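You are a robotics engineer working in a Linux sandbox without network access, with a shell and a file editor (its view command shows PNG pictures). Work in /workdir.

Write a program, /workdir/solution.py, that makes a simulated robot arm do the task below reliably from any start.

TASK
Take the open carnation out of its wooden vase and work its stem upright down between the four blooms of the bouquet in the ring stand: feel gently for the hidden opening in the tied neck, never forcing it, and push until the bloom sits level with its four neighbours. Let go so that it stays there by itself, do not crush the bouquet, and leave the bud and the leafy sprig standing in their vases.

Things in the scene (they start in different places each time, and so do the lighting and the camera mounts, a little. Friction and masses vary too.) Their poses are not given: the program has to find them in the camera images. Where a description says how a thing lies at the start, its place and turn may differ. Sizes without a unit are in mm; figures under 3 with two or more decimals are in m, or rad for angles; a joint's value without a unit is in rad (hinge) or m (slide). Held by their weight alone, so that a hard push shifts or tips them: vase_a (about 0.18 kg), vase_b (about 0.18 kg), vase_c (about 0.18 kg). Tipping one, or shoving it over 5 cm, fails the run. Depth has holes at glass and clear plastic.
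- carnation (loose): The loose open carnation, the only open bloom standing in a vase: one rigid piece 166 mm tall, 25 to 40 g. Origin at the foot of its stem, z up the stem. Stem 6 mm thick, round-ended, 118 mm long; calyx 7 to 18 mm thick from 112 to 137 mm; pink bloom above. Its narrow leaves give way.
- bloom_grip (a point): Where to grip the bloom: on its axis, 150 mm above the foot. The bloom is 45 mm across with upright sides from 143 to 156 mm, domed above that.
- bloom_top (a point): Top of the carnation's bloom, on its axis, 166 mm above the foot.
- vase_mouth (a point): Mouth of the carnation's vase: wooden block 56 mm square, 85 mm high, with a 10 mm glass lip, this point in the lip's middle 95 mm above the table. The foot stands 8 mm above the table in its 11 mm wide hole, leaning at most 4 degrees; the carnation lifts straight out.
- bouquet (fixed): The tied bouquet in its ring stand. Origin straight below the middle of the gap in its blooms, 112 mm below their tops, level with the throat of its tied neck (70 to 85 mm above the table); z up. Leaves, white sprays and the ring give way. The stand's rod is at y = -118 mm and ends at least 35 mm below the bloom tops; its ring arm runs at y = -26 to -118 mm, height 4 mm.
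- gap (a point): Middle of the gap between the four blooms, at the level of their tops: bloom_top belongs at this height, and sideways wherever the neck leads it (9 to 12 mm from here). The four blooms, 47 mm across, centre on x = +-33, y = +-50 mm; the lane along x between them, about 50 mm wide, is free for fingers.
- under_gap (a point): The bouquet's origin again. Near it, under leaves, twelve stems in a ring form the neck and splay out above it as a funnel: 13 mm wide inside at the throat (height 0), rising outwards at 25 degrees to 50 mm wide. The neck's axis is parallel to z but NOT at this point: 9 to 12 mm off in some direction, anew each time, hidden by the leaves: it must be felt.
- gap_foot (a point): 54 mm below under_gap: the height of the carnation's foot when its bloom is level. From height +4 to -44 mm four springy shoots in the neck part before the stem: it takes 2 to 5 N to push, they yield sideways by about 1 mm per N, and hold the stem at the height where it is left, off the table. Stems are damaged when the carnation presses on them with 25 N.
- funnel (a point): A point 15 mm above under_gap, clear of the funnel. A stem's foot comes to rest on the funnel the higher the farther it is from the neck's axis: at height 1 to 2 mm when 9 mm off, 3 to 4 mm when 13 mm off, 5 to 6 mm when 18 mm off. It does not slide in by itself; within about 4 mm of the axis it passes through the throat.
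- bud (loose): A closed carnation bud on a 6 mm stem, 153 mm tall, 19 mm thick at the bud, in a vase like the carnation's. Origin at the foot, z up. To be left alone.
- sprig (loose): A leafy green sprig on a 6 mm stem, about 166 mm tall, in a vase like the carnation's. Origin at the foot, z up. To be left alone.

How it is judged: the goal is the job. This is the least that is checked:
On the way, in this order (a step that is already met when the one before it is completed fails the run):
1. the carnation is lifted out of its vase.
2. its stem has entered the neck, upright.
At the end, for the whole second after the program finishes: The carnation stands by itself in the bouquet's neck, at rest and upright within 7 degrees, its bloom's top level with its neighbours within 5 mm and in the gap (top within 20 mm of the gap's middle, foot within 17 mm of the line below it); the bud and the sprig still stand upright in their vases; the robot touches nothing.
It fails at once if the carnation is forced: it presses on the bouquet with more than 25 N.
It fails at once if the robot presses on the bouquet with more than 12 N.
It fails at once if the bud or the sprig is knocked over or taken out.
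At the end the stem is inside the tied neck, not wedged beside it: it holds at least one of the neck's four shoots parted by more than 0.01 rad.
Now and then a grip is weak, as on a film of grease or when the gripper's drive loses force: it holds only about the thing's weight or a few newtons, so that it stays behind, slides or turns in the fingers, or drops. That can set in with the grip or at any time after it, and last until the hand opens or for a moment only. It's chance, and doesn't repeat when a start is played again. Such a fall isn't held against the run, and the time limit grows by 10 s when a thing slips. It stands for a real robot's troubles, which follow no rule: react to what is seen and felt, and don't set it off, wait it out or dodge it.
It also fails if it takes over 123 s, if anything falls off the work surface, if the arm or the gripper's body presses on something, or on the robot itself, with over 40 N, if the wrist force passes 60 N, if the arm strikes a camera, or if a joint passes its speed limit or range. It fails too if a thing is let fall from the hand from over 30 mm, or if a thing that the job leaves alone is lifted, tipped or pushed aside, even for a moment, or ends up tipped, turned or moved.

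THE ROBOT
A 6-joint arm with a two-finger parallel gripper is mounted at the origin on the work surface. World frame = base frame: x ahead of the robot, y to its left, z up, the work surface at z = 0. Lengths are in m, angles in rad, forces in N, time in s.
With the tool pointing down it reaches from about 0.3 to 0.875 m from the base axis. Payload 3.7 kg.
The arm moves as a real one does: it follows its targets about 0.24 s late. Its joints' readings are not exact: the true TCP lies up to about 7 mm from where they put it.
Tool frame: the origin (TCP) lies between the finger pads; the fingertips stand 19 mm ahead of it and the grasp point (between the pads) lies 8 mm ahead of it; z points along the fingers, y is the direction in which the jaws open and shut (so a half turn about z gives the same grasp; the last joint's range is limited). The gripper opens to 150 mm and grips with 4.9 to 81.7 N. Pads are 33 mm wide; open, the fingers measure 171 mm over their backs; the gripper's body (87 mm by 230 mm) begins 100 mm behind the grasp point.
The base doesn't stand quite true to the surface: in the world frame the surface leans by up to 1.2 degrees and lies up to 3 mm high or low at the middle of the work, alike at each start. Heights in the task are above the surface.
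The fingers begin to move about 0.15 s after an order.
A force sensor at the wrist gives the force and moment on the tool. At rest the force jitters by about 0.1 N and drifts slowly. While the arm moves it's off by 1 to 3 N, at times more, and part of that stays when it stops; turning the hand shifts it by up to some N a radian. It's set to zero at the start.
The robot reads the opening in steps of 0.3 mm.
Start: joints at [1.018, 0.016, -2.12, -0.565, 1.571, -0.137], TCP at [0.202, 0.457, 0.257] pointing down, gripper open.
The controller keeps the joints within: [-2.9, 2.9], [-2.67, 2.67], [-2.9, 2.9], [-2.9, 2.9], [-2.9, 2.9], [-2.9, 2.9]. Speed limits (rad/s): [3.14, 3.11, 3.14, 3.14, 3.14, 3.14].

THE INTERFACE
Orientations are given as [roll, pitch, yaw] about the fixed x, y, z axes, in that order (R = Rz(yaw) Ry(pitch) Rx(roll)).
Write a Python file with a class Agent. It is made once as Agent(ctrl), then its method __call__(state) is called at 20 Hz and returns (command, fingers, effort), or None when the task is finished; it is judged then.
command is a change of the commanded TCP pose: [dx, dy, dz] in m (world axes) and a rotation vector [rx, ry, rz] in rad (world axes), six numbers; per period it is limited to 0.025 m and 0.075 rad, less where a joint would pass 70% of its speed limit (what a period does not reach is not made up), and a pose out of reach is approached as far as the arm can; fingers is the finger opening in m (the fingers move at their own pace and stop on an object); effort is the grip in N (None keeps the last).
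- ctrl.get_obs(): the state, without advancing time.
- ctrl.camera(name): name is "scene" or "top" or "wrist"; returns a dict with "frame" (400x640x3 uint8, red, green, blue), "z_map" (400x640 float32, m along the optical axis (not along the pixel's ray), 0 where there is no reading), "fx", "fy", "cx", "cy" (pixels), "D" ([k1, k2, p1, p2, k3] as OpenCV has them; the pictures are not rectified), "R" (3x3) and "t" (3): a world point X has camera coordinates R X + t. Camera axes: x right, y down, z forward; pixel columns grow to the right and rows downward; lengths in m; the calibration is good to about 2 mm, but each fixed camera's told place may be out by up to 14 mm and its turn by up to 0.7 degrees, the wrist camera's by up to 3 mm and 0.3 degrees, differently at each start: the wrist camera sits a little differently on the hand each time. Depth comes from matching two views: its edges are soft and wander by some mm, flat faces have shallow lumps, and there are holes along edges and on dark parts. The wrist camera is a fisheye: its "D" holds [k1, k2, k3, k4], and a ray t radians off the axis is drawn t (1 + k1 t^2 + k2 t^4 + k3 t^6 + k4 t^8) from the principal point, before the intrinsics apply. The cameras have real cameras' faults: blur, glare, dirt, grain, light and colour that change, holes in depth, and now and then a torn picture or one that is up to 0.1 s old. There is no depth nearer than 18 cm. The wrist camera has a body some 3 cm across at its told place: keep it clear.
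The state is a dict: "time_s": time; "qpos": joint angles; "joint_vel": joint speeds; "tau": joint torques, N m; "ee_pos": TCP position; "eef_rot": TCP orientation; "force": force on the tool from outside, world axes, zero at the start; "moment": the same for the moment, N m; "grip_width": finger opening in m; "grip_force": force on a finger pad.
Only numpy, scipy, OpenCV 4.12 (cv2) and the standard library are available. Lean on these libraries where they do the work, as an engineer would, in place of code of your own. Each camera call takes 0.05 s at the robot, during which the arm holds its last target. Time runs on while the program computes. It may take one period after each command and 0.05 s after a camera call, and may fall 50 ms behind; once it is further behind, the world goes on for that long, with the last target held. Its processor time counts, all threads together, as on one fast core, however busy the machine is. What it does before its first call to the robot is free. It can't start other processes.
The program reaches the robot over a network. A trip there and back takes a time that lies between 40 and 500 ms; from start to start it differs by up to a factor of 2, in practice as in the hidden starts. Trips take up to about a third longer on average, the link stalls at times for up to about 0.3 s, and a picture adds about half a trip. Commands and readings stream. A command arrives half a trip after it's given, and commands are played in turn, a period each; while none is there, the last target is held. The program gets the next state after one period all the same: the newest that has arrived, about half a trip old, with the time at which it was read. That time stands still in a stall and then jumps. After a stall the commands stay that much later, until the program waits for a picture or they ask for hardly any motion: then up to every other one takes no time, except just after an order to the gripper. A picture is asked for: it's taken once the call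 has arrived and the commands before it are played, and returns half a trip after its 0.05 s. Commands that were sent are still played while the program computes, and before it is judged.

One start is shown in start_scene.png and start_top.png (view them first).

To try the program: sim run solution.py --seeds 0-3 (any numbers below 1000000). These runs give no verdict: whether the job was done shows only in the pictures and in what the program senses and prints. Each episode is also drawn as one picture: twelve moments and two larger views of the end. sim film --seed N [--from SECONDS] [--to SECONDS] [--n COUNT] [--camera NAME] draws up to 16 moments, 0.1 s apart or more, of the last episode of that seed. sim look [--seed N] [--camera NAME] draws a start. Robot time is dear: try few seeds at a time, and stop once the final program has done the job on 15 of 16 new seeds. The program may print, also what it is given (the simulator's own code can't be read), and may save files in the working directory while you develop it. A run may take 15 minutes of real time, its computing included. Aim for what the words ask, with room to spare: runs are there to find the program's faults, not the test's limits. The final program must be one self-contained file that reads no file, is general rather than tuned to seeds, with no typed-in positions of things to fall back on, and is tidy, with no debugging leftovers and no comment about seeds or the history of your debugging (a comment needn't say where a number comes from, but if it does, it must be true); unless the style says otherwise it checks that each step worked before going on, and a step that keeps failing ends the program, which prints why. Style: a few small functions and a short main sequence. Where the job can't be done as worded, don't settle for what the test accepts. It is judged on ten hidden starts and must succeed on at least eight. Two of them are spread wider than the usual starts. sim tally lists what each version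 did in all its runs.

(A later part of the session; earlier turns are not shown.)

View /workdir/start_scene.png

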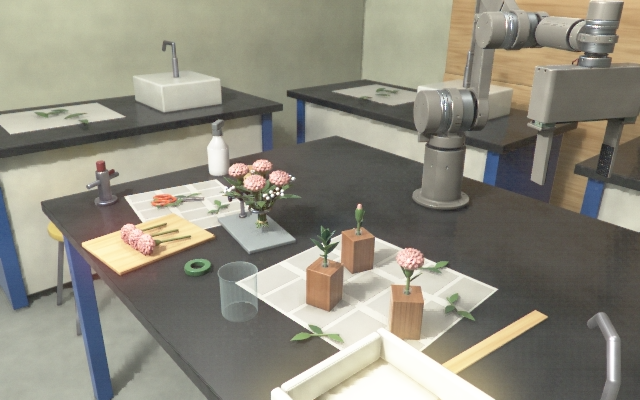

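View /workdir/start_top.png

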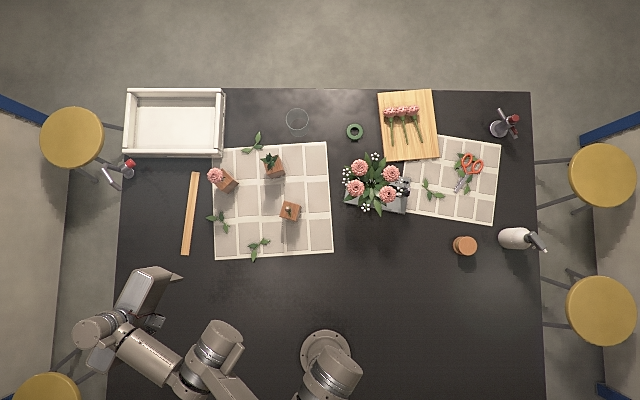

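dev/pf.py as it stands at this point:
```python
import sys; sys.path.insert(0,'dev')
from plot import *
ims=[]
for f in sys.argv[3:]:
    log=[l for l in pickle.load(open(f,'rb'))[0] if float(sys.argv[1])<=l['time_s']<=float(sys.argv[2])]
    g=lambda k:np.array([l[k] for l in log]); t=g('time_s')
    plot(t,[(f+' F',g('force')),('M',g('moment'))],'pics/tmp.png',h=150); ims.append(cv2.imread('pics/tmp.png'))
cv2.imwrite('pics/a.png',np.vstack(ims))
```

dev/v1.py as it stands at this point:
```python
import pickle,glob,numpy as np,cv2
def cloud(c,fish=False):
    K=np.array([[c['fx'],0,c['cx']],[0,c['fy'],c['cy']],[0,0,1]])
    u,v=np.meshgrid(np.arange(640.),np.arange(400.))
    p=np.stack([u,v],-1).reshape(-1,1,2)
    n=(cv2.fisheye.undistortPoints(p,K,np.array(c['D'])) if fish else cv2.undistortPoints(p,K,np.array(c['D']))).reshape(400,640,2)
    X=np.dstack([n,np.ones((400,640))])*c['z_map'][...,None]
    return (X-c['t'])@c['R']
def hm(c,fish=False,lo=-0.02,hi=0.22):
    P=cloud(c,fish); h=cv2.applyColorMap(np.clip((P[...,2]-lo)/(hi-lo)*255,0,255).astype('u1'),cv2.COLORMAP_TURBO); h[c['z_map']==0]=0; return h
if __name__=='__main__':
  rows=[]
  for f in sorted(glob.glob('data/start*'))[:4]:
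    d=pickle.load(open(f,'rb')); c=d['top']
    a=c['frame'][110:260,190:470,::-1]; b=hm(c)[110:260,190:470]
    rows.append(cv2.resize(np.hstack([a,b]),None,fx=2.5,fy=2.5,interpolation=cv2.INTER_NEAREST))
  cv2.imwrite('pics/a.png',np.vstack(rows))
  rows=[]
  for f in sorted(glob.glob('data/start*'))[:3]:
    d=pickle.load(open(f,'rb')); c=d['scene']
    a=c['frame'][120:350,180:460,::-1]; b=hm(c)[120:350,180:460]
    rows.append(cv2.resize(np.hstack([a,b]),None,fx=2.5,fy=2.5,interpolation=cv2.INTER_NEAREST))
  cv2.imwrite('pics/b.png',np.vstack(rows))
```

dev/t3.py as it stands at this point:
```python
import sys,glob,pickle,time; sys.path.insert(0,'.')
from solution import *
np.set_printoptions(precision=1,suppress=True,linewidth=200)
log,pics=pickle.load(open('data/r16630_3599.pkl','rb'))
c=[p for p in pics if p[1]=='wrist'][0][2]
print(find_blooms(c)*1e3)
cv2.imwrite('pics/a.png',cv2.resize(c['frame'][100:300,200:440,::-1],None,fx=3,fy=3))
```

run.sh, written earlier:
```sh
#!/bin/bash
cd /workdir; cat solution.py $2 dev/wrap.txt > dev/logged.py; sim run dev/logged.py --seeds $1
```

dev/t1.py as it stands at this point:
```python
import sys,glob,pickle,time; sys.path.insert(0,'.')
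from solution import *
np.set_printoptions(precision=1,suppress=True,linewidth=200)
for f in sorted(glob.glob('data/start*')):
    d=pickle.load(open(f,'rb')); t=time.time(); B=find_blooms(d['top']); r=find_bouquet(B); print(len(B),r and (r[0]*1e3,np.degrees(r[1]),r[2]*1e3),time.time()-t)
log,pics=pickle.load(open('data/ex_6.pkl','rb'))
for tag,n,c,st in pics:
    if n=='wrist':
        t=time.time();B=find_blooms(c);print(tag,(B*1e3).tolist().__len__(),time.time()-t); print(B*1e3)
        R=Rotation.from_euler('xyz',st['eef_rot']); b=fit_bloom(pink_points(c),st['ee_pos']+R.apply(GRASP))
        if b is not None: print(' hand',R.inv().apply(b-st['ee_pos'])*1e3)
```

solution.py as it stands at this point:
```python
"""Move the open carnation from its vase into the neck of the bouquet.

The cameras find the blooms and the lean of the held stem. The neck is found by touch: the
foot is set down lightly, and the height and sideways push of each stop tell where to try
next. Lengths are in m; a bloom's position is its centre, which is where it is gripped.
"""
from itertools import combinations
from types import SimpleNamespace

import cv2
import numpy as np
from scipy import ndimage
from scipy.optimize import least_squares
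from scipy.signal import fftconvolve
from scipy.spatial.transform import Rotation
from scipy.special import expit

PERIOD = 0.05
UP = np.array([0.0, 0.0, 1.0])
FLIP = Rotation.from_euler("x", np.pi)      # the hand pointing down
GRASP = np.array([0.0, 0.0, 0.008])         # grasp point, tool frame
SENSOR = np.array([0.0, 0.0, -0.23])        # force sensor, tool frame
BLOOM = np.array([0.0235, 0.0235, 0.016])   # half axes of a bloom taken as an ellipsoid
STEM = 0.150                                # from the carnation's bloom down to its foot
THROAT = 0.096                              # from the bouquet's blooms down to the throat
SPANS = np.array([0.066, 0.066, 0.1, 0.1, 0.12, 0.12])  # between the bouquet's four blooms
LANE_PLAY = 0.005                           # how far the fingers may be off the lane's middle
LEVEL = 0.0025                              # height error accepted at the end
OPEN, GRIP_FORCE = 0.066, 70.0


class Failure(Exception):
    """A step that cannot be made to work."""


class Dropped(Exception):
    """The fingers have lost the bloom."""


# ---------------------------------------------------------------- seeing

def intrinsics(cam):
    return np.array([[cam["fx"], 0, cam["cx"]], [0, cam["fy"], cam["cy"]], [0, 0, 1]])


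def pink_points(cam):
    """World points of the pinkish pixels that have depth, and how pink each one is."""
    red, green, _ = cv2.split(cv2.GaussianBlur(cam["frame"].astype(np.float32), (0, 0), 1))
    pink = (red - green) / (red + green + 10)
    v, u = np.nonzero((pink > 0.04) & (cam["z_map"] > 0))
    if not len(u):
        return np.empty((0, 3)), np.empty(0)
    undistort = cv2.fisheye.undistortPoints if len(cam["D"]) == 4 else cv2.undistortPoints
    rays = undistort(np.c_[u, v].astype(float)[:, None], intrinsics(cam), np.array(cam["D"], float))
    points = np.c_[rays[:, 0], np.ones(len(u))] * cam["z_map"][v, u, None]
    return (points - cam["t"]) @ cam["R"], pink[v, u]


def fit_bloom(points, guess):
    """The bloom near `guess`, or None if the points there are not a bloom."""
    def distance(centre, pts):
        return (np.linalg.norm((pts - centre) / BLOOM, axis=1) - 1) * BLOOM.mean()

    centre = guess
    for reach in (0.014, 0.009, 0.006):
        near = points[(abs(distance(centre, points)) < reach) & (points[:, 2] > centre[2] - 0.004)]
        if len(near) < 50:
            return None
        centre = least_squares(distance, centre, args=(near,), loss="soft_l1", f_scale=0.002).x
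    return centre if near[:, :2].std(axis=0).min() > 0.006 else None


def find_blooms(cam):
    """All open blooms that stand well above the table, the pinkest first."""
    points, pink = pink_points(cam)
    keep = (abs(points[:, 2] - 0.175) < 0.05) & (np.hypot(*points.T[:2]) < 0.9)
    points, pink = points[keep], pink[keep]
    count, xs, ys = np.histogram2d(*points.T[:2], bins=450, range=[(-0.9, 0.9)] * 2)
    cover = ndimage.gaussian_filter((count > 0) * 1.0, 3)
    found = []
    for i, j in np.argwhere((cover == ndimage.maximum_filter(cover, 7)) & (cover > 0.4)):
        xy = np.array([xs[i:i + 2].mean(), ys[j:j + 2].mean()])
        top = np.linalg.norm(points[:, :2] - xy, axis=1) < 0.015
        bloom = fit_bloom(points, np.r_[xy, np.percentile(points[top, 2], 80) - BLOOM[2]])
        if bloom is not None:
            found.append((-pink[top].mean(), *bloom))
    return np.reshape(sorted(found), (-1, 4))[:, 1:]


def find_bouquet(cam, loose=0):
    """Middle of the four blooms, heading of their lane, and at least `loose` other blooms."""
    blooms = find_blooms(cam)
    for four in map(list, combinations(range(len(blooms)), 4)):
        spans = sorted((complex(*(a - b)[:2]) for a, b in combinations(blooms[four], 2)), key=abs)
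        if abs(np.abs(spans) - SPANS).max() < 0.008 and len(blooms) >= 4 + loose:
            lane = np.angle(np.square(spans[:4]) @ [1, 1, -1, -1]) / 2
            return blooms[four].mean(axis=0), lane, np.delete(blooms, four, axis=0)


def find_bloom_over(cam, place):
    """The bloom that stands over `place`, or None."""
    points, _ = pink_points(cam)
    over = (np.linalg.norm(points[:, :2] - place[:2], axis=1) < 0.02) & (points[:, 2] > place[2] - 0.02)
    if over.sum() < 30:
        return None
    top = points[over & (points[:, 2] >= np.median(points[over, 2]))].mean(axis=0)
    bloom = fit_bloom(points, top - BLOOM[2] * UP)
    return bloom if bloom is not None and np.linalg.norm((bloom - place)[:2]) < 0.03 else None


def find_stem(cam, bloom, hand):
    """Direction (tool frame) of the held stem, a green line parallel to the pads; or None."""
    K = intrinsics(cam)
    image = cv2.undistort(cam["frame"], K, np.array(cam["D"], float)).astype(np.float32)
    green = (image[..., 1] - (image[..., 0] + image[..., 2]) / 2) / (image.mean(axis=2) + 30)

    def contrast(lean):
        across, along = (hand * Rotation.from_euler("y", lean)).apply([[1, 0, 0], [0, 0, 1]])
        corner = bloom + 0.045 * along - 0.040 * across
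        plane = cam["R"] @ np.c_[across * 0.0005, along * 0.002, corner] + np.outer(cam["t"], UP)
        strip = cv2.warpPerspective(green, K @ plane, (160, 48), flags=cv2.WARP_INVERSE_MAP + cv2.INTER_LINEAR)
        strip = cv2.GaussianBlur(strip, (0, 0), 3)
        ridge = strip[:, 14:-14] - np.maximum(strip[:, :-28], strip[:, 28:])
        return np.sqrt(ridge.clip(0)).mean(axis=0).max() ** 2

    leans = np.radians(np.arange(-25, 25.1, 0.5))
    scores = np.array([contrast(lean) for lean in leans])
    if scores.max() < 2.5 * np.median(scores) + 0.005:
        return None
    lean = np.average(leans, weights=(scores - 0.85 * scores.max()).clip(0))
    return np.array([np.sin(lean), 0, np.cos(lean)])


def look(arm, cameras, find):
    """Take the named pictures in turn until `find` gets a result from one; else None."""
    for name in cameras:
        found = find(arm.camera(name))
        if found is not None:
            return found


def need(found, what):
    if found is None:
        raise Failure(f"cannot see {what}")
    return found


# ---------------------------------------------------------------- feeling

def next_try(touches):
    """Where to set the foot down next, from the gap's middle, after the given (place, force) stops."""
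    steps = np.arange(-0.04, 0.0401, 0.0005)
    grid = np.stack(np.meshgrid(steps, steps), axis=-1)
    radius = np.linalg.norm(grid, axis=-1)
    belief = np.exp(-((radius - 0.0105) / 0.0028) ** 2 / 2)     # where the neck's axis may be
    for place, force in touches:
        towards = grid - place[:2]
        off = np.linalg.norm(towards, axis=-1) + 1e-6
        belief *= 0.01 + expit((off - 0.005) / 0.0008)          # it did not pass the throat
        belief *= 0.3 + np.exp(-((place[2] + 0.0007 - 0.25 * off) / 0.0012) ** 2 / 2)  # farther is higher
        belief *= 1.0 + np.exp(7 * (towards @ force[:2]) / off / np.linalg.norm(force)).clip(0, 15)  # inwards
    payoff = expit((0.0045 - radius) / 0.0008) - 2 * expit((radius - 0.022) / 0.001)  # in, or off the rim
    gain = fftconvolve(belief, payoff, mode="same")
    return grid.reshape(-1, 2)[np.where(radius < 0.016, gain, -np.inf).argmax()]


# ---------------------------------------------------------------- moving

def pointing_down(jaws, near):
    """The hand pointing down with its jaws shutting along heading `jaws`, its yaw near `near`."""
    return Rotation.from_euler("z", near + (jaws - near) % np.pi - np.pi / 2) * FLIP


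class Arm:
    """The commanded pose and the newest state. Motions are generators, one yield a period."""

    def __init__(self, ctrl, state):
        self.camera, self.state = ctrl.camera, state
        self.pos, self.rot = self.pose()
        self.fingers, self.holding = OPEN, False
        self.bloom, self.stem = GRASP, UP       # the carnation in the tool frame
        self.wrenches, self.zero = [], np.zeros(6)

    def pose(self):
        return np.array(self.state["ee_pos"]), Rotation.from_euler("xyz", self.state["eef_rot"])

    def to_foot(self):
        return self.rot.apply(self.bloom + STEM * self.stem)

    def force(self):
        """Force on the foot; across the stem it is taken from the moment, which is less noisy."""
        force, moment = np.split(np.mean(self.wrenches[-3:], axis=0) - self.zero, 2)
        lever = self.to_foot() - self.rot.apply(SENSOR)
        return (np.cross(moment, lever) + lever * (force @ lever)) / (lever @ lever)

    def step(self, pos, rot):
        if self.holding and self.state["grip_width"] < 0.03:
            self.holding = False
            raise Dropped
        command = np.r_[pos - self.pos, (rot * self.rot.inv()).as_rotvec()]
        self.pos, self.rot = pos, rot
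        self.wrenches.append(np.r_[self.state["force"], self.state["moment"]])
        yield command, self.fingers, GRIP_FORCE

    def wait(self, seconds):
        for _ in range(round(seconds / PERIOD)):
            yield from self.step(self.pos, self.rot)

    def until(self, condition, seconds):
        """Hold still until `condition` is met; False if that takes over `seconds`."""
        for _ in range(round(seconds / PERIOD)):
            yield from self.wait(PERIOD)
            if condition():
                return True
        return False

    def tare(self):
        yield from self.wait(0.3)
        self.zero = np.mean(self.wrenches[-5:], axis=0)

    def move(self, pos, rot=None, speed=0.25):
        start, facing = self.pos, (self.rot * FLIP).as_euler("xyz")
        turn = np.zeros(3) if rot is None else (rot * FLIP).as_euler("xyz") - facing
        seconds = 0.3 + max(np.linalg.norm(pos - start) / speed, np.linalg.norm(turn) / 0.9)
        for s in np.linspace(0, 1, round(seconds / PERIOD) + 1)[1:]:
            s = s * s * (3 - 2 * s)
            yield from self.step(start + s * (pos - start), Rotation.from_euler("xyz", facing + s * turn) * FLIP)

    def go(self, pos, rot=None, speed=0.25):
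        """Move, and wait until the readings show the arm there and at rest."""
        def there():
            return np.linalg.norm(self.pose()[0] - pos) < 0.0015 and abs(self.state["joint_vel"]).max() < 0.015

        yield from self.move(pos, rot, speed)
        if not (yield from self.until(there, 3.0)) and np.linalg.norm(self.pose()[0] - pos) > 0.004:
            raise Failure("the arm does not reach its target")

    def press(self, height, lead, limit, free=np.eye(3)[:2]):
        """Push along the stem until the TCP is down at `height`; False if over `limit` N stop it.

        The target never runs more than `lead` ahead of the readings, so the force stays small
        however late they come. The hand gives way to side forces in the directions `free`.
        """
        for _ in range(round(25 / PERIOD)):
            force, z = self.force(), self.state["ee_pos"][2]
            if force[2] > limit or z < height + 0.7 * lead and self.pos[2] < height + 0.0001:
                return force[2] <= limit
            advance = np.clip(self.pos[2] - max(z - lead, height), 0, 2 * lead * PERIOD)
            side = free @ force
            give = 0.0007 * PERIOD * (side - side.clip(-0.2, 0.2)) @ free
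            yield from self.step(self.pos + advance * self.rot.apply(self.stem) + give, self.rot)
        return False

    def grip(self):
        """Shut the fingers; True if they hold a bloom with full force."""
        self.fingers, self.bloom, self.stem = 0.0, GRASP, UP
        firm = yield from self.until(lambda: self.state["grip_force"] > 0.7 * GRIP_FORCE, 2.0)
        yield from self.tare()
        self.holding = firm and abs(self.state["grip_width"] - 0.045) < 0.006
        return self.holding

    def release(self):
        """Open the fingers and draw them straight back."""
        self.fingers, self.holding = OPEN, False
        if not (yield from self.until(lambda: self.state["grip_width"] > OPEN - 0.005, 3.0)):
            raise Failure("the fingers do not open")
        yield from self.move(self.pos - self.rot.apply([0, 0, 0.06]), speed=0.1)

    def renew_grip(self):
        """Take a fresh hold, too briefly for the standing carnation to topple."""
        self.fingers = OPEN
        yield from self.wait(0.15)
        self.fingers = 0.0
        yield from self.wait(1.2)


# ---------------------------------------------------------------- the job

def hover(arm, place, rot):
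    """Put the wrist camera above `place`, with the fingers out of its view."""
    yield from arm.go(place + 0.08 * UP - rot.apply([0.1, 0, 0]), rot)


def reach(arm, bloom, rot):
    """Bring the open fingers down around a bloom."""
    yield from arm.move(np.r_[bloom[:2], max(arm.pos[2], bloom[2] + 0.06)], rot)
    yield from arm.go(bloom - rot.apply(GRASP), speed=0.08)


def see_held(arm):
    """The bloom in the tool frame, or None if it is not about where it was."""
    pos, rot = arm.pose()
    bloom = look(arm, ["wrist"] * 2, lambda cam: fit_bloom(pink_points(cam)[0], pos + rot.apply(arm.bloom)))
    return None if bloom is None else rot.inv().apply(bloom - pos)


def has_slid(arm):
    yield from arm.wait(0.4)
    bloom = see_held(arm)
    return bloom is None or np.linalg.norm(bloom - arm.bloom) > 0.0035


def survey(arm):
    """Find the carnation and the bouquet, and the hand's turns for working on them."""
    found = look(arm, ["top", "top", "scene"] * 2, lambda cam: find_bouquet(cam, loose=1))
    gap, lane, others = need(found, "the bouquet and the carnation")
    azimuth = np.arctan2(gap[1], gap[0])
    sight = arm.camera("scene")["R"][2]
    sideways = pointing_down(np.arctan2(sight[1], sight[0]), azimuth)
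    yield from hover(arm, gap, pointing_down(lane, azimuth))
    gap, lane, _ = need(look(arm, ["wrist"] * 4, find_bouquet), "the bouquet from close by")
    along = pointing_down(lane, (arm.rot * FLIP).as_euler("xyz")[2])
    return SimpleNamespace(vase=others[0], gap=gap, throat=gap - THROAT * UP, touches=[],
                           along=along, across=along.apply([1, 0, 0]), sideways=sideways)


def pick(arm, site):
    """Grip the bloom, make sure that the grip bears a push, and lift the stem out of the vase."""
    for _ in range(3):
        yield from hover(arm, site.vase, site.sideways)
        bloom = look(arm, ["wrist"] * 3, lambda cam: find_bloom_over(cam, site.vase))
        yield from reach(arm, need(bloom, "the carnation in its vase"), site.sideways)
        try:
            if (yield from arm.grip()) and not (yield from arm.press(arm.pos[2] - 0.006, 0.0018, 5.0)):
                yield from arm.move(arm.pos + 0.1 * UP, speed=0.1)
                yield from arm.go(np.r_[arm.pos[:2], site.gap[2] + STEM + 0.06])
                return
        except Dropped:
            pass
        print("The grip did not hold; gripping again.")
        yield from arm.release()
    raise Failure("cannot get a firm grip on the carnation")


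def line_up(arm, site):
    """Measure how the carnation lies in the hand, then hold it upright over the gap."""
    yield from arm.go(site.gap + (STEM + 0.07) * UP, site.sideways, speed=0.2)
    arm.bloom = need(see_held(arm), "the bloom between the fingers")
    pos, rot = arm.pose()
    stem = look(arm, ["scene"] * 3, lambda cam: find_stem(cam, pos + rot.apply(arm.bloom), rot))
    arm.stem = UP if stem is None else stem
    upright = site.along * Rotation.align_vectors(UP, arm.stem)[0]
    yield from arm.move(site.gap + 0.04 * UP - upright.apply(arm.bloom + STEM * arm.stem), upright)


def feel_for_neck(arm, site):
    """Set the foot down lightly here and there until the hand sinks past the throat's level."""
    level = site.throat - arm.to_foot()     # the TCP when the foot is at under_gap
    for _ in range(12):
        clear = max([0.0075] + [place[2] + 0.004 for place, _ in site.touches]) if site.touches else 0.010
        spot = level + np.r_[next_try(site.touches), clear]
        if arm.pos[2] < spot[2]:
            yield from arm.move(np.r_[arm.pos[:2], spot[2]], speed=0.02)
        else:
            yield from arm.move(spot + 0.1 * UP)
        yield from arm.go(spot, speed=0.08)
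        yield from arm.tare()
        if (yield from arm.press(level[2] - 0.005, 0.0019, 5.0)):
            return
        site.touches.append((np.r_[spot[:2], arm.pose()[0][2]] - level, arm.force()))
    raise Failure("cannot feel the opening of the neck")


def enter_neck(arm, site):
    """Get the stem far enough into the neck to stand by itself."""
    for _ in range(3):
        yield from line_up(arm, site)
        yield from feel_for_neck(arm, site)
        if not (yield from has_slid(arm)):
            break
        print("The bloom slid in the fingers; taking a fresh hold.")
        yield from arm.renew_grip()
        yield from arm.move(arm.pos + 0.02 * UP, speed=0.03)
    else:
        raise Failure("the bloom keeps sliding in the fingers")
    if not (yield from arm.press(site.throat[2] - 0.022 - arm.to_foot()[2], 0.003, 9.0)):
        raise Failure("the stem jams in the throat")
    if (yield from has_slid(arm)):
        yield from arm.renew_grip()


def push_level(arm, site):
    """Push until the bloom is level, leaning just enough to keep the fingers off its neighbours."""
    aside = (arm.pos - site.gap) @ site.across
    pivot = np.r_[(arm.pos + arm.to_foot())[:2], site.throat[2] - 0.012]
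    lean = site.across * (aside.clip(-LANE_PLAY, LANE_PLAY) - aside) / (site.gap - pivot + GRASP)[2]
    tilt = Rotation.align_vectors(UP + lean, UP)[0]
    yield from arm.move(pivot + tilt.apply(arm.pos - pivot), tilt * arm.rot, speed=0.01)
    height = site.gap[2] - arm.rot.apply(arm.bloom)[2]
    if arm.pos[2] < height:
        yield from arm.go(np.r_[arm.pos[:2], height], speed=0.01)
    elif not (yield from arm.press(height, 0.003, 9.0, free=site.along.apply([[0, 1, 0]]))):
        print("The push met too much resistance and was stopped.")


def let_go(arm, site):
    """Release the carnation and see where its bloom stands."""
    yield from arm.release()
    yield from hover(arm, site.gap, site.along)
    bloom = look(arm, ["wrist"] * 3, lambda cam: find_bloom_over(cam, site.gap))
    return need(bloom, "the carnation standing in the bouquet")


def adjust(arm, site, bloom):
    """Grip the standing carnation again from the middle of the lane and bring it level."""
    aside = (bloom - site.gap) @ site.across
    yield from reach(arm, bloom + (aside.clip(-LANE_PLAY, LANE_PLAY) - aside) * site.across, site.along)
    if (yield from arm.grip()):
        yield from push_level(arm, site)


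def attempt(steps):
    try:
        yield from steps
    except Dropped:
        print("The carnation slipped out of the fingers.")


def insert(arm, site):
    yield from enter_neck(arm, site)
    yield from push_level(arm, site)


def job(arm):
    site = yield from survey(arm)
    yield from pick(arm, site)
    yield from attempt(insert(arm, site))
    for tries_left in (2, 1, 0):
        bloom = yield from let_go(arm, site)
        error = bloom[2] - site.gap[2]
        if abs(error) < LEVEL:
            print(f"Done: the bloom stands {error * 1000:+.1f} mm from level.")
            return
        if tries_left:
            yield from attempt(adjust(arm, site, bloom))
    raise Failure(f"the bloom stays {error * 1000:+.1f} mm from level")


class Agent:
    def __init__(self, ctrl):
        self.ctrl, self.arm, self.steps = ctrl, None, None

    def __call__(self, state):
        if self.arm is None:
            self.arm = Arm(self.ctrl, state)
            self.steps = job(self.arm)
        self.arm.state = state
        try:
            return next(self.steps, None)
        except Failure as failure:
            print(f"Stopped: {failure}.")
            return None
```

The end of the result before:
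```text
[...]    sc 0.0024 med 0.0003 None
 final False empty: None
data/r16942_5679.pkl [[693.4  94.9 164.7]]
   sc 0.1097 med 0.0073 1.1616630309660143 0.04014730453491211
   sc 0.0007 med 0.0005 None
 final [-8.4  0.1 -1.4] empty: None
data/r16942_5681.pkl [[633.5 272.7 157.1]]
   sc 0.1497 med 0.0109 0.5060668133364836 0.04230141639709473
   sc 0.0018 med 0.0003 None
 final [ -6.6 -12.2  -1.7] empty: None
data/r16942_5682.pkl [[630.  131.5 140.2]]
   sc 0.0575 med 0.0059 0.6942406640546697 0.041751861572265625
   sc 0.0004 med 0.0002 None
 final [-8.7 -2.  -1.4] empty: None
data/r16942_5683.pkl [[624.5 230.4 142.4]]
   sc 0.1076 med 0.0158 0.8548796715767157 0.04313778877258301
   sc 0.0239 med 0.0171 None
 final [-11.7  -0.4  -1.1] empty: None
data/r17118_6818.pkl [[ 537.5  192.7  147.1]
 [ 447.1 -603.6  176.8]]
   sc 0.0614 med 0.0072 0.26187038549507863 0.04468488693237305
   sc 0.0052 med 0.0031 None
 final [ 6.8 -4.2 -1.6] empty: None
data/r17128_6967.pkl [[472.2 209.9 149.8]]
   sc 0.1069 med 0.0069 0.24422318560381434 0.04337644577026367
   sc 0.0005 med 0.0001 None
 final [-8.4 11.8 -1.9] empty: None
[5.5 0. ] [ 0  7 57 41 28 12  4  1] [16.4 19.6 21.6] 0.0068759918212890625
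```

```bash
cd /workdir; dev/run.sh 8-11 dev/trace.txt
```

```text
seed 8: ran (73.58 s)
  peaks (forces smoothed over 0.04 s; joint_speed as a share of its limit): {'wrist_N': 6.6, 'joint_speed': 0.24}
  printed:
    /workdir/data/r17701_11997.pkl
       5.6 survey ([487.8, -135.2, 171.5], [582.5, 141.1, 158.5], -73.0)
      18.2 pick 
            held [ 0.7 -0.7 -0.2]
      23.7 line_up ([0.7, -0.7, 7.8], 1.19)
      49.1 feel_for_neck ([([5.5, 0.0, 0.4], [2.1, 0.6, 5.3]), ([11.0, 2.0, 0.3], [-2.7, -0.9, 5.7])], 'IN', ([7.8, -5.0, -3.7], [0.6, -0.5, 0.8]))
            held [-0.3 -0.8  0.3]
            held [-0.3 -0.8  0.7]
      56.1 enter_neck ([9.0, -5.4, -21.1], [0.6, -0.4, 1.0])
      67.7 push_level (([10.7, -5.8, -52.1], [-0.4, -0.6, 0.7]), 'aside', 5.0)
      71.2 let_go [9.1, -0.0, -0.5]
    Done: the bloom stands -0.5 mm from level.
seed 9: ran (64.95 s)
  peaks (forces smoothed over 0.04 s; joint_speed as a share of its limit): {'wrist_N': 9.18, 'joint_speed': 0.26}
  printed:
    /workdir/data/r17701_11998.pkl
       5.5 survey ([586.7, -194.5, 179.1], [540.9, 44.4, 158.6], -73.0)
      18.0 pick 
            held [1.1 1.3 0.1]
      23.0 line_up ([1.1, 1.3, 8.1], 0.74)
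      40.5 feel_for_neck ([([5.5, 0.0, 2.9], [-1.6, -0.3, 5.4])], 'IN', ([-8.4, -1.8, -3.7], [0.0, 0.2, 0.3]))
            held [-1.3 -0.6  0.1]
            held [-1.1 -0.6  0.5]
      47.6 enter_neck ([-8.2, -1.7, -21.1], [0.1, 0.1, 0.8])
      59.0 push_level (([-8.2, -1.6, -51.9], [0.1, 0.1, 0.5]), 'aside', -1.6)
      62.6 let_go [-9.5, -1.9, 0.1]
    Done: the bloom stands +0.1 mm from level.
seed 10: ran (64.75 s, 0.06 s of it while the program computed)
  peaks (forces smoothed over 0.04 s; joint_speed as a share of its limit): {'wrist_N': 10.89, 'joint_speed': 0.32}
  printed:
    /workdir/data/r17701_12000.pkl
       5.8 survey ([507.3, -265.5, 174.8], [477.1, 264.0, 149.8], -109.0)
      18.7 pick 
            held [ 1.  -1.5 -0.2]
      25.5 line_up ([1.0, -1.5, 7.8], 0.44)
      42.5 feel_for_neck ([([5.5, 0.0, 0.3], [-0.9, 0.9, 5.1])], 'IN', ([1.1, 7.6, -3.7], [0.0, -0.0, -0.1]))
            held [-0.8 -0.8  0.2]
            held [-0.9 -0.8  0.1]
      48.8 enter_neck ([0.8, 7.6, -21.4], [0.1, -0.1, 0.4])
      59.2 push_level (([1.1, 8.7, -52.0], [-0.7, -0.3, 0.7]), 'aside', -5.0)
      62.5 let_go [2.6, 7.3, -0.3]
    Done: the bloom stands -0.3 mm from level.
seed 11: ran (57.38 s)
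  peaks (forces smoothed over 0.04 s; joint_speed as a share of its limit): {'wrist_N': 13.13, 'joint_speed': 0.52}
  printed:
    /workdir/data/r17701_12002.pkl
       5.7 survey ([430.5, -56.5, 163.2], [578.8, 101.3, 155.3], 64.0)
      17.8 pick 
            held [0.3 1.5 1.4]
      23.4 line_up ([0.3, 1.5, 9.4], 1.71)
      37.6 feel_for_neck ([([5.5, 0.0, 3.5], [-2.2, 1.1, 5.2])], 'IN', ([-8.5, 3.5, -3.8], [0.9, -2.0, 1.3]))
            held [-0.6 -0.9  0.3]
            held [-0.4 -1.   0.4]
      43.2 enter_neck ([-8.2, 0.5, -21.4], [-0.2, -1.1, 0.6])
      52.0 push_level (([-7.7, 0.2, -51.9], [-0.6, -1.7, 1.2]), 'aside', -3.4)
      55.4 let_go [-8.4, 1.7, 0.2]
    Done: the bloom stands +0.2 mm from level.
seed 8 drawn, picture: /workdir/pics/film_19_8.png
seed 9 drawn, picture: /workdir/pics/film_19_9.png
seed 10 drawn, picture: /workdir/pics/film_19_10.png
seed 11 drawn, picture: /workdir/pics/film_19_11.png
4 run
```

```bash
cd /workdir; python3 dev/pf.py 25 75 data/r17701_11997.pkl data/r17701_11998.pkl data/r17701_12000.pkl data/r17701_12002.pkl; sim film --seed 10 --from 40 --to 65 --n 4 --camera scene
```

View /workdir/pics/a.png

View /workdir/pics/film_19_10.png

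```text
picture: /workdir/pics/part_0_10.png
```

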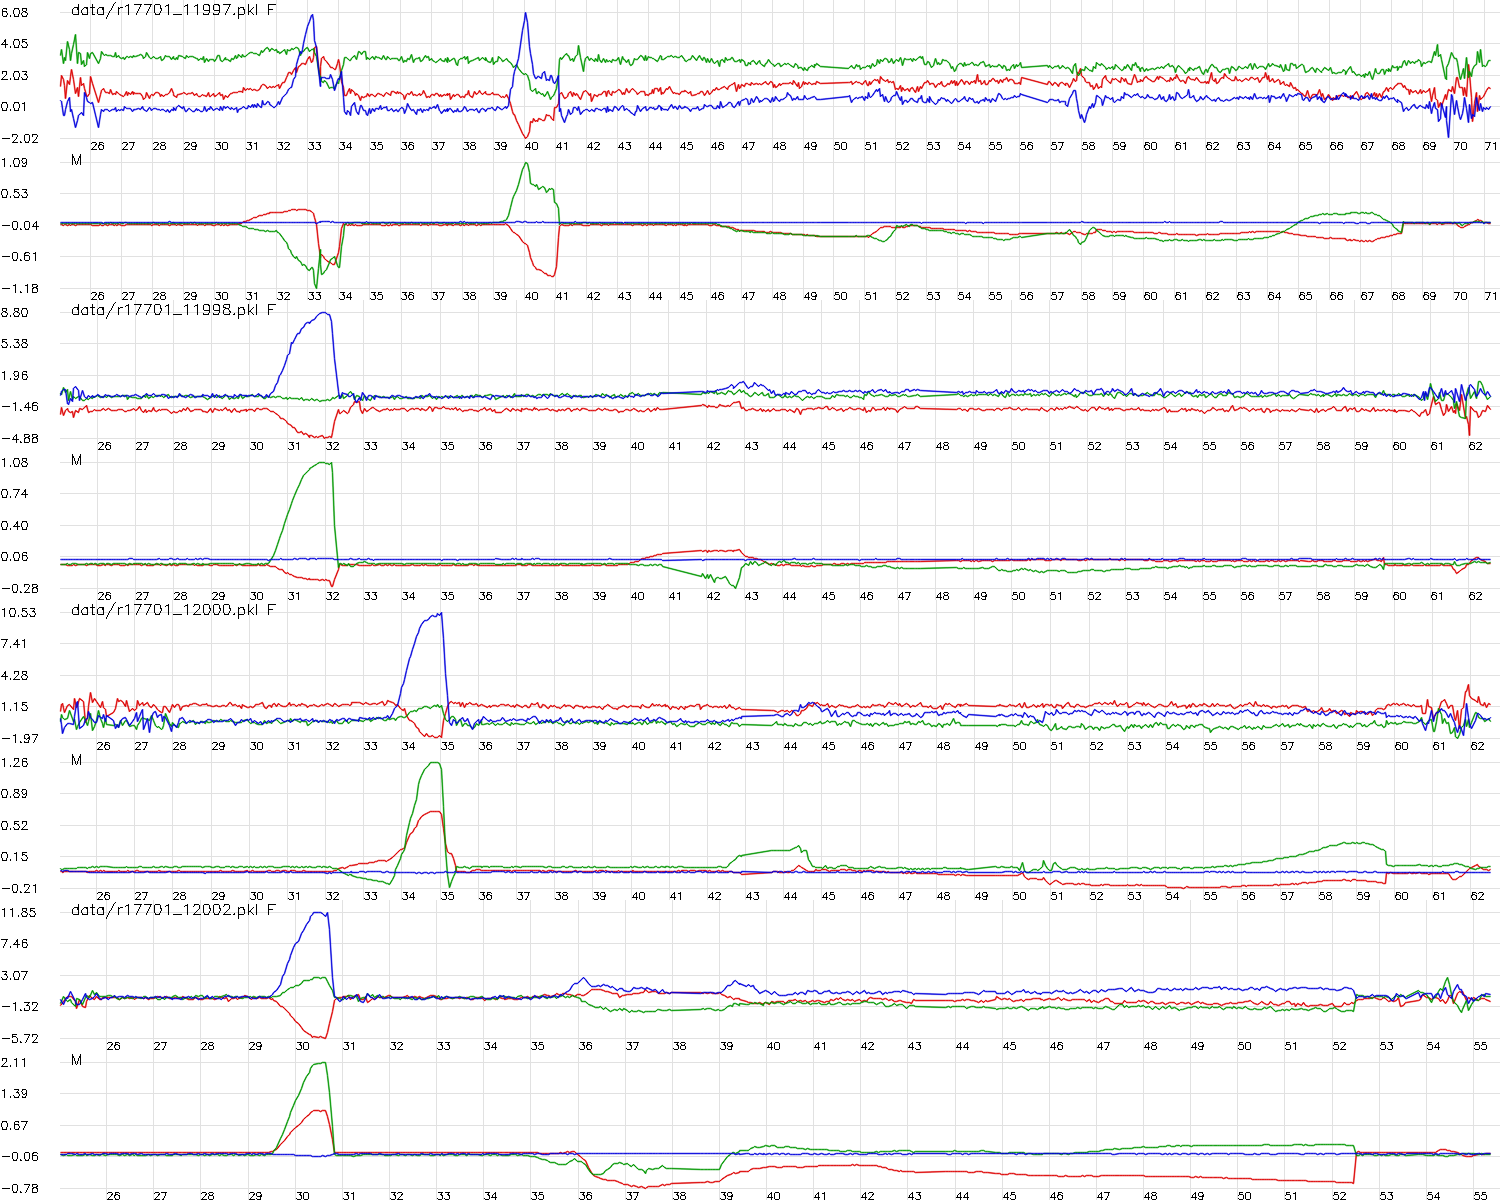

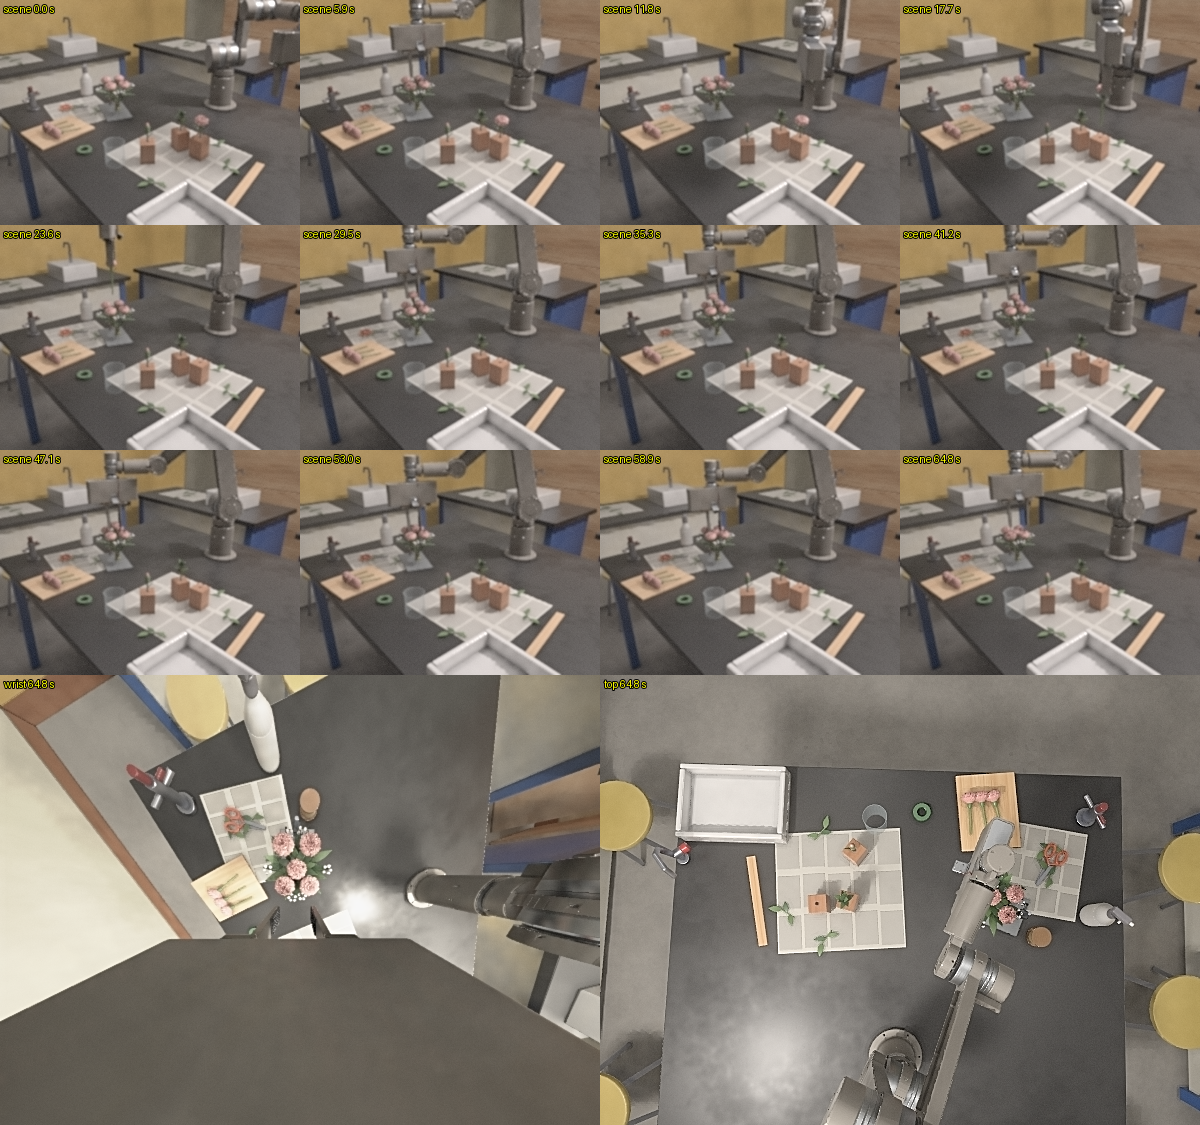

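```bash
cd /workdir; cat > dev/inj1.txt <<'E'

_n = {'press': 0, 'slid': 0, 'push': 0}
_press, _slid, _push = Arm.press, has_slid, push_level
def _p(self, *a, **k):
    r = yield from _press(self, *a, **k); _n['press'] += 1
    if _n['press'] == 2:
        print('first probe', r)
        yield from self.move(self.pos + 0.0012 * UP)
        return True
    return r
Arm.press = _p
def has_slid(arm):
    r = yield from _slid(arm); _n['slid'] += 1
    return r or _n['slid'] == 1
def push_level(arm, site):
    _n['push'] += 1
    if _n['push'] > 1: yield from _push(arm, site)
E
dev/run.sh 12-13 "dev/inj1.txt dev/trace.txt"
```

```text
seed 12: ran (95.91 s, 0.06 s of it while the program computed)
  peaks (forces smoothed over 0.04 s; joint_speed as a share of its limit): {'wrist_N': 13.02, 'joint_speed': 0.51}
  printed:
    /workdir/data/r17891_16602.pkl
       5.4 survey ([537.2, -29.1, 175.5], [640.8, 195.7, 147.2], 72.0)
      19.4 pick 
            held [ 1.2  0.2 -0.4]
      25.9 line_up ([1.2, 0.2, 7.6], 0.93)
    first probe False
      33.8 feel_for_neck ([], 'IN', ([6.1, 0.2, 4.0], [-3.7, 1.1, 9.2]))
            held [-0.3 -1.3  0.1]
    The bloom slid in the fingers; taking a fresh hold.
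            held [-2.2 -1.5  0.7]
      45.1 line_up ([-1.1, -1.3, 8.4], 1.49)
      62.7 feel_for_neck ([([5.5, 0.0, 2.9], [-2.6, 0.8, 5.2])], 'IN', ([-8.0, 3.2, -3.7], [0.9, -2.0, 1.0]))
            held [-0.9  0.3  0.5]
            held [-0.6 -0.   0.6]
      70.1 enter_neck ([-8.0, -0.7, -21.4], [-0.2, -1.0, 0.6])
      70.1 push_level (([-8.0, -0.7, -21.4], [-0.2, -1.0, 0.6]), 'aside', -2.2)
      74.6 let_go [-6.7, 4.5, 32.1]
      89.9 push_level (([-6.6, 4.6, -52.0], [-0.2, -0.9, 0.4]), 'aside', 2.2)
      93.5 let_go [-7.9, 2.2, -0.4]
    Done: the bloom stands -0.4 mm from level.
seed 13: ran (85.71 s)
  peaks (forces smoothed over 0.04 s; joint_speed as a share of its limit): {'wrist_N': 12.62, 'joint_speed': 0.56}
  printed:
    /workdir/data/r17891_16603.pkl
       5.0 survey ([497.7, -112.7, 175.4], [500.7, 193.9, 158.6], 77.0)
      17.8 pick 
            held [0.8 1.8 0.1]
      24.5 line_up ([0.8, 1.8, 8.1], 1.41)
    first probe False
      31.9 feel_for_neck ([], 'IN', ([6.2, -0.0, 3.0], [-3.4, 1.3, 9.1]))
            held [-0.7 -1.   0.2]
    The bloom slid in the fingers; taking a fresh hold.
            held [-0.8 -0.7 -0.3]
      42.7 line_up ([0.0, 1.1, 7.8], 1.98)
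      57.7 feel_for_neck ([([5.5, 0.0, 2.4], [-2.1, 0.9, 5.5])], 'IN', ([-6.4, 6.1, -3.7], [-0.0, -0.1, 0.4]))
            held [-0.2 -0.2  0.3]
            held [-0.1 -0.3  0.5]
      63.5 enter_neck ([-7.1, 6.0, -21.4], [-0.1, -0.3, 0.6])
      63.5 push_level (([-7.1, 6.0, -21.4], [-0.1, -0.3, 0.6]), 'aside', 4.3)
      67.4 let_go [-3.1, 9.0, 32.3]
      80.4 push_level (([-4.6, 6.3, -52.4], [-0.7, -0.6, -0.2]), 'aside', 5.0)
      83.6 let_go [-5.3, 7.1, -1.0]
    Done: the bloom stands -1.0 mm from level.
seed 12 drawn, picture: /workdir/pics/film_21_12.png
seed 13 drawn, picture: /workdir/pics/film_21_13.png
2 run
```

```bash
cd /workdir; python3 - <<'E'
import pickle,numpy as np,sys,glob
sys.path.insert(0,'dev')
from v1 import cloud
log,pics=pickle.load(open('data/r17891_16602.pkl','rb'))
print([(round(l['time_s'],2),round(l['grip_width']*1e3,1),round(l['grip_force'])) for l in log if 35.3<l['time_s']<37.2])
for f in sorted(glob.glob('data/start*')):
    c=pickle.load(open(f,'rb'))['top']; P=cloud(c)[c['z_map']>0]
    m=(P[:,0]>.3)&(P[:,0]<.9)&(P[:,1]<-.42)&(P[:,1]>-.7); q=P[m]; print(q[np.argsort(q[:,2])[-5]])
E
python3 - <<'E'
s=open('/workdir/solution.py').read()
def rep(a,b):
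    global s
    assert s.count(a)==1,a
    s=s.replace(a,b)
rep('''            found.append((-pink[top].mean(), *bloom))
    return np.reshape(sorted(found), (-1, 4))[:, 1:]
''','''            found.append((pink[top].mean(), *bloom))
    found = np.reshape(sorted(found, reverse=True), (-1, 4))
    return found[found[:, 0] > 0.45 * found[:, 0].max(initial=0), 1:]
''')
a=s.index("    def move(self"); b=s.index("    def press(self")
s=s[:a]+'''    def move(self, pos, rot=None, speed=0.25):
        """Ease the target to a pose, on an arc round the base."""
        start, end = polar(self.pos, self.rot), polar(pos, self.rot if rot is None else rot)
        turn = np.linalg.norm((end - start)[3:])
        seconds = 0.3 + np.hypot(np.linalg.norm(pos - self.pos) / speed, turn / 0.9)
        for s in np.linspace(0, 1, round(seconds / PERIOD) + 1)[1:]:
            radius, azimuth, z, *angles = start + s * s * (3 - 2 * s) * (end - start)
            yield from self.step(np.array([radius * np.cos(azimuth), radius * np.sin(azimuth), z]),
                                 Rotation.from_euler("xyz", angles) * FLIP)

    def go(self, pos, rot=None, speed=0.25):
        """Move, and wait until the readings show the arm there and at rest."""
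        def there():
            miss = np.linalg.norm(self.pose()[0] - pos)
            return miss < 0.0015 and abs(self.state["joint_vel"]).max() < 0.015

        rot = self.rot if rot is None else rot
        for _ in range(3):
            yield from self.move(pos, rot, speed)
            if (yield from self.until(there, 2.5)):
                return
            self.pos, self.rot = self.pose()    # part of the motion was cut: go on from here
        raise Failure("the arm does not reach its target")

'''+s[b:]
rep('''class Arm:
''','''def polar(pos, rot):
    """A pose as radius, azimuth, height and the hand's three angles from pointing down."""
    return np.r_[np.hypot(*pos[:2]), np.arctan2(pos[1], pos[0]), pos[2], (rot * FLIP).as_euler("xyz")]


class Arm:
''')
rep("self.rot.apply([0, 0, 0.06]), speed=0.1)","self.rot.apply([0, 0, 0.08]), speed=0.1)")
rep("place + 0.08 * UP - rot","place + 0.09 * UP - rot")
rep('''    pos, rot = arm.pose()
    bloom = look(arm, ["wrist"] * 2, lambda cam: fit_bloom(pink_points(cam)[0], pos + rot.apply(arm.bloom)))
    return None''','''    guess = arm.pos + arm.rot.apply(arm.bloom)
    bloom = look(arm, ["wrist"] * 3, lambda cam: fit_bloom(pink_points(cam)[0], guess))
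    yield from arm.wait(PERIOD)     # for readings as new as the picture
    pos, rot = arm.pose()
    return None''')
rep('''    bloom = see_held(arm)
    return bloom is None or np.linalg.norm(bloom - arm.bloom) > 0.0035''','''    bloom = yield from see_held(arm)
    return bloom is None or any(abs(bloom - arm.bloom) > [0.004, 0.004, 0.0025])''')
a=s.index("def line_up"); b=s.index("def enter_neck")
s=s[:a]+'''def line_up(arm, site):
    """Measure how the carnation lies in the hand, then lower it upright to above the funnel."""
    yield from arm.go(site.gap + (STEM + 0.07) * UP, site.sideways, speed=0.2)
    bloom = arm.pos + arm.rot.apply(arm.bloom)
    stem = look(arm, ["scene"] * 3, lambda cam: find_stem(cam, bloom, arm.rot))
    arm.stem = UP if stem is None else stem     # unseen, it is taken to hang straight
    upright = site.along * Rotation.align_vectors(UP, arm.stem)[0]
    to_foot = upright.apply(arm.bloom + STEM * arm.stem)
    yield from arm.move(site.gap + 0.04 * UP - to_foot, upright)
    yield from arm.go(site.throat + 0.03 * UP - to_foot, speed=0.1)
    arm.bloom = need((yield from see_held(arm)), "the bloom between the fingers")


def feel_for_neck(arm, site):
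    """Set the foot down lightly here and there until the hand sinks past the throat's level."""
    level = site.throat - arm.to_foot()     # the TCP when the foot is level with the throat, mid-gap
    clear = 0.010
    for _ in range(12):
        spot = np.r_[next_try(site.touches), clear]
        yield from arm.go(level + spot, speed=0.06)
        yield from arm.tare()
        if (yield from arm.press(level[2] - 0.005, 0.0019, 5.0)):
            return
        site.touches.append((np.r_[spot[:2], arm.pose()[0][2] - level[2]], arm.force()))
        clear = max(0.0075, *(place[2] + 0.004 for place, _ in site.touches))
        yield from arm.move(np.r_[arm.pos[:2], level[2] + clear], speed=0.02)
    raise Failure("cannot feel the opening of the neck")


'''+s[b:]
rep('(arm.rot * FLIP).as_euler("xyz")[2])','polar(arm.pos, arm.rot)[5])')
rep('''            print(f"Done: the bloom stands {error * 1000:+.1f} mm from level.")''','''            print(f"Done after {len(site.touches) + 1} tries: the bloom stands {error * 1000:+.1f} mm from level,",
                  f"{np.linalg.norm((bloom - site.gap)[:2]) * 1000:.0f} mm from the gap's middle.")''')
open('/workdir/solution.py','w').write(s)
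t=open('/workdir/dev/trace.txt').read().replace("r = sh(arm);","r = yield from sh(arm);")
open('/workdir/dev/trace.txt','w').write(t)
E
python3 dev/t2.py | grep -v sc
```

```text
[(35.34, 43.8, 70), (35.4, 43.8, 70), (35.45, 43.8, 70), (35.51, 43.8, 70), (35.56, 43.8, 70), (35.6, 43.8, 70), (35.65, 43.8, 70), (35.68, 43.8, 70), (35.73, 43.8, 70), (35.79, 45.0, 0), (35.84, 51.0, 0), (35.9, 59.9, 0), (35.95, 62.0, 0), (36.0, 56.9, 0), (36.05, 49.5, 0), (36.11, 43.8, 70), (36.16, 43.8, 70), (36.2, 43.8, 70), (36.25, 43.8, 70), (36.31, 43.8, 70), (36.36, 43.8, 70), (36.4, 43.8, 70), (36.45, 43.8, 70), (36.48, 43.8, 70), (36.52, 43.8, 70), (36.61, 43.8, 70), (36.66, 43.8, 70), (36.71, 43.8, 70), (36.75, 43.8, 70), (36.79, 43.8, 70), (36.84, 43.8, 70), (36.89, 43.8, 70), (36.94, 43.8, 70), (37.01, 43.8, 70), (37.06, 43.8, 70), (37.11, 43.8, 70), (37.15, 43.8, 70)]
[ 0.42936345 -0.54685666  0.18008483]
[ 0.42683878 -0.59560373  0.20312975]
[ 0.46559923 -0.59242039  0.19836179]
[ 0.42853709 -0.58272283  0.1936352 ]
[ 0.43924013 -0.57377894  0.17281993]
[ 0.43233216 -0.61958063  0.18282741]
data/r16630_3599.pkl [[518.5 191.1 147.6]]
 final [ 7.2  0.2 -1.4] empty: None
data/r16630_3602.pkl [[693.4  94.9 164.7]]
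 final False empty: None
data/r16942_5679.pkl [[693.4  94.9 164.7]]
 final [-8.4  0.1 -1.4] empty: None
data/r16942_5681.pkl [[633.5 272.7 157.1]]
 final [ -6.6 -12.2  -1.7] empty: None
data/r16942_5682.pkl [[630.  131.5 140.2]]
 final [-8.7 -2.  -1.4] empty: None
data/r16942_5683.pkl [[624.5 230.4 142.4]]
 final [-11.7  -0.4  -1.1] empty: None
data/r17118_6818.pkl [[537.5 192.7 147.1]]
 final [ 6.8 -4.2 -1.6] empty: None
data/r17128_6967.pkl [[472.2 209.9 149.8]]
 final [-8.4 11.8 -1.9] empty: None
data/r17701_11997.pkl [[582.5 141.1 158.5]]
 final [ 9.1 -0.  -0.5] empty: None
data/r17701_11998.pkl [[540.9  44.4 158.6]]
 final [-9.5 -1.9  0.1] empty: None
data/r17701_12000.pkl [[477.1 264.  149.8]]
 final [ 2.6  7.3 -0.3] empty: None
Traceback (most recent call last):
  File "/workdir/dev/t2.py", line 12, in <module>
    if n=='top': print(f,find_bouquet(c,1)[2]*1e3)
                         ~~~~~~~~~~~~~~~~~^^^
TypeError: 'NoneType' object is not subscriptable
```

```bash
cd /workdir; cat > dev/t3.py <<'E'
import sys,glob,pickle,time; sys.path.insert(0,'.')
import numpy as np,cv2
np.set_printoptions(precision=3,suppress=True,linewidth=200)
src=open('solution.py').read().replace("    return found[found","    print(found)\n    return found[found"); G={}; exec(src,G)
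log,pics=pickle.load(open('data/r17701_12002.pkl','rb')); print([(p[0],p[1]) for p in pics])
for p in pics[:3]:
    if p[1]!='wrist': print(p[1], G['find_bouquet'](p[2],1))
cv2.imwrite('pics/a.png',cv2.resize(pics[0][2]['frame'][...,::-1],None,fx=2,fy=2))
E
python3 dev/t3.py
```

View /workdir/pics/a.png

```text
[('0.0', 'top'), ('0.0', 'top'), ('0.0', 'scene'), ('0.0', 'scene'), ('5.7', 'wrist'), ('9.5', 'wrist'), ('20.0', 'wrist'), ('20.0', 'scene'), ('38.0', 'wrist'), ('43.2', 'wrist'), ('55.4', 'wrist')]
[[ 0.057  0.427 -0.114  0.164]
 [ 0.051  0.464 -0.031  0.165]
 [ 0.05   0.411 -0.001  0.165]]
top None
[[ 0.076  0.568  0.112  0.153]
 [ 0.066  0.464 -0.031  0.165]]
top None
[[ 0.18   0.438 -0.129  0.167]
 [ 0.17   0.579  0.101  0.155]
 [ 0.165  0.48  -0.039  0.165]
 [ 0.161  0.422 -0.01   0.166]
 [ 0.158  0.38  -0.1    0.164]
 [ 0.068  0.032  0.     0.201]]
scene (array([ 0.43 , -0.069,  0.166]), np.float64(-0.44340444753004404), array([[0.579, 0.101, 0.155]]))
```

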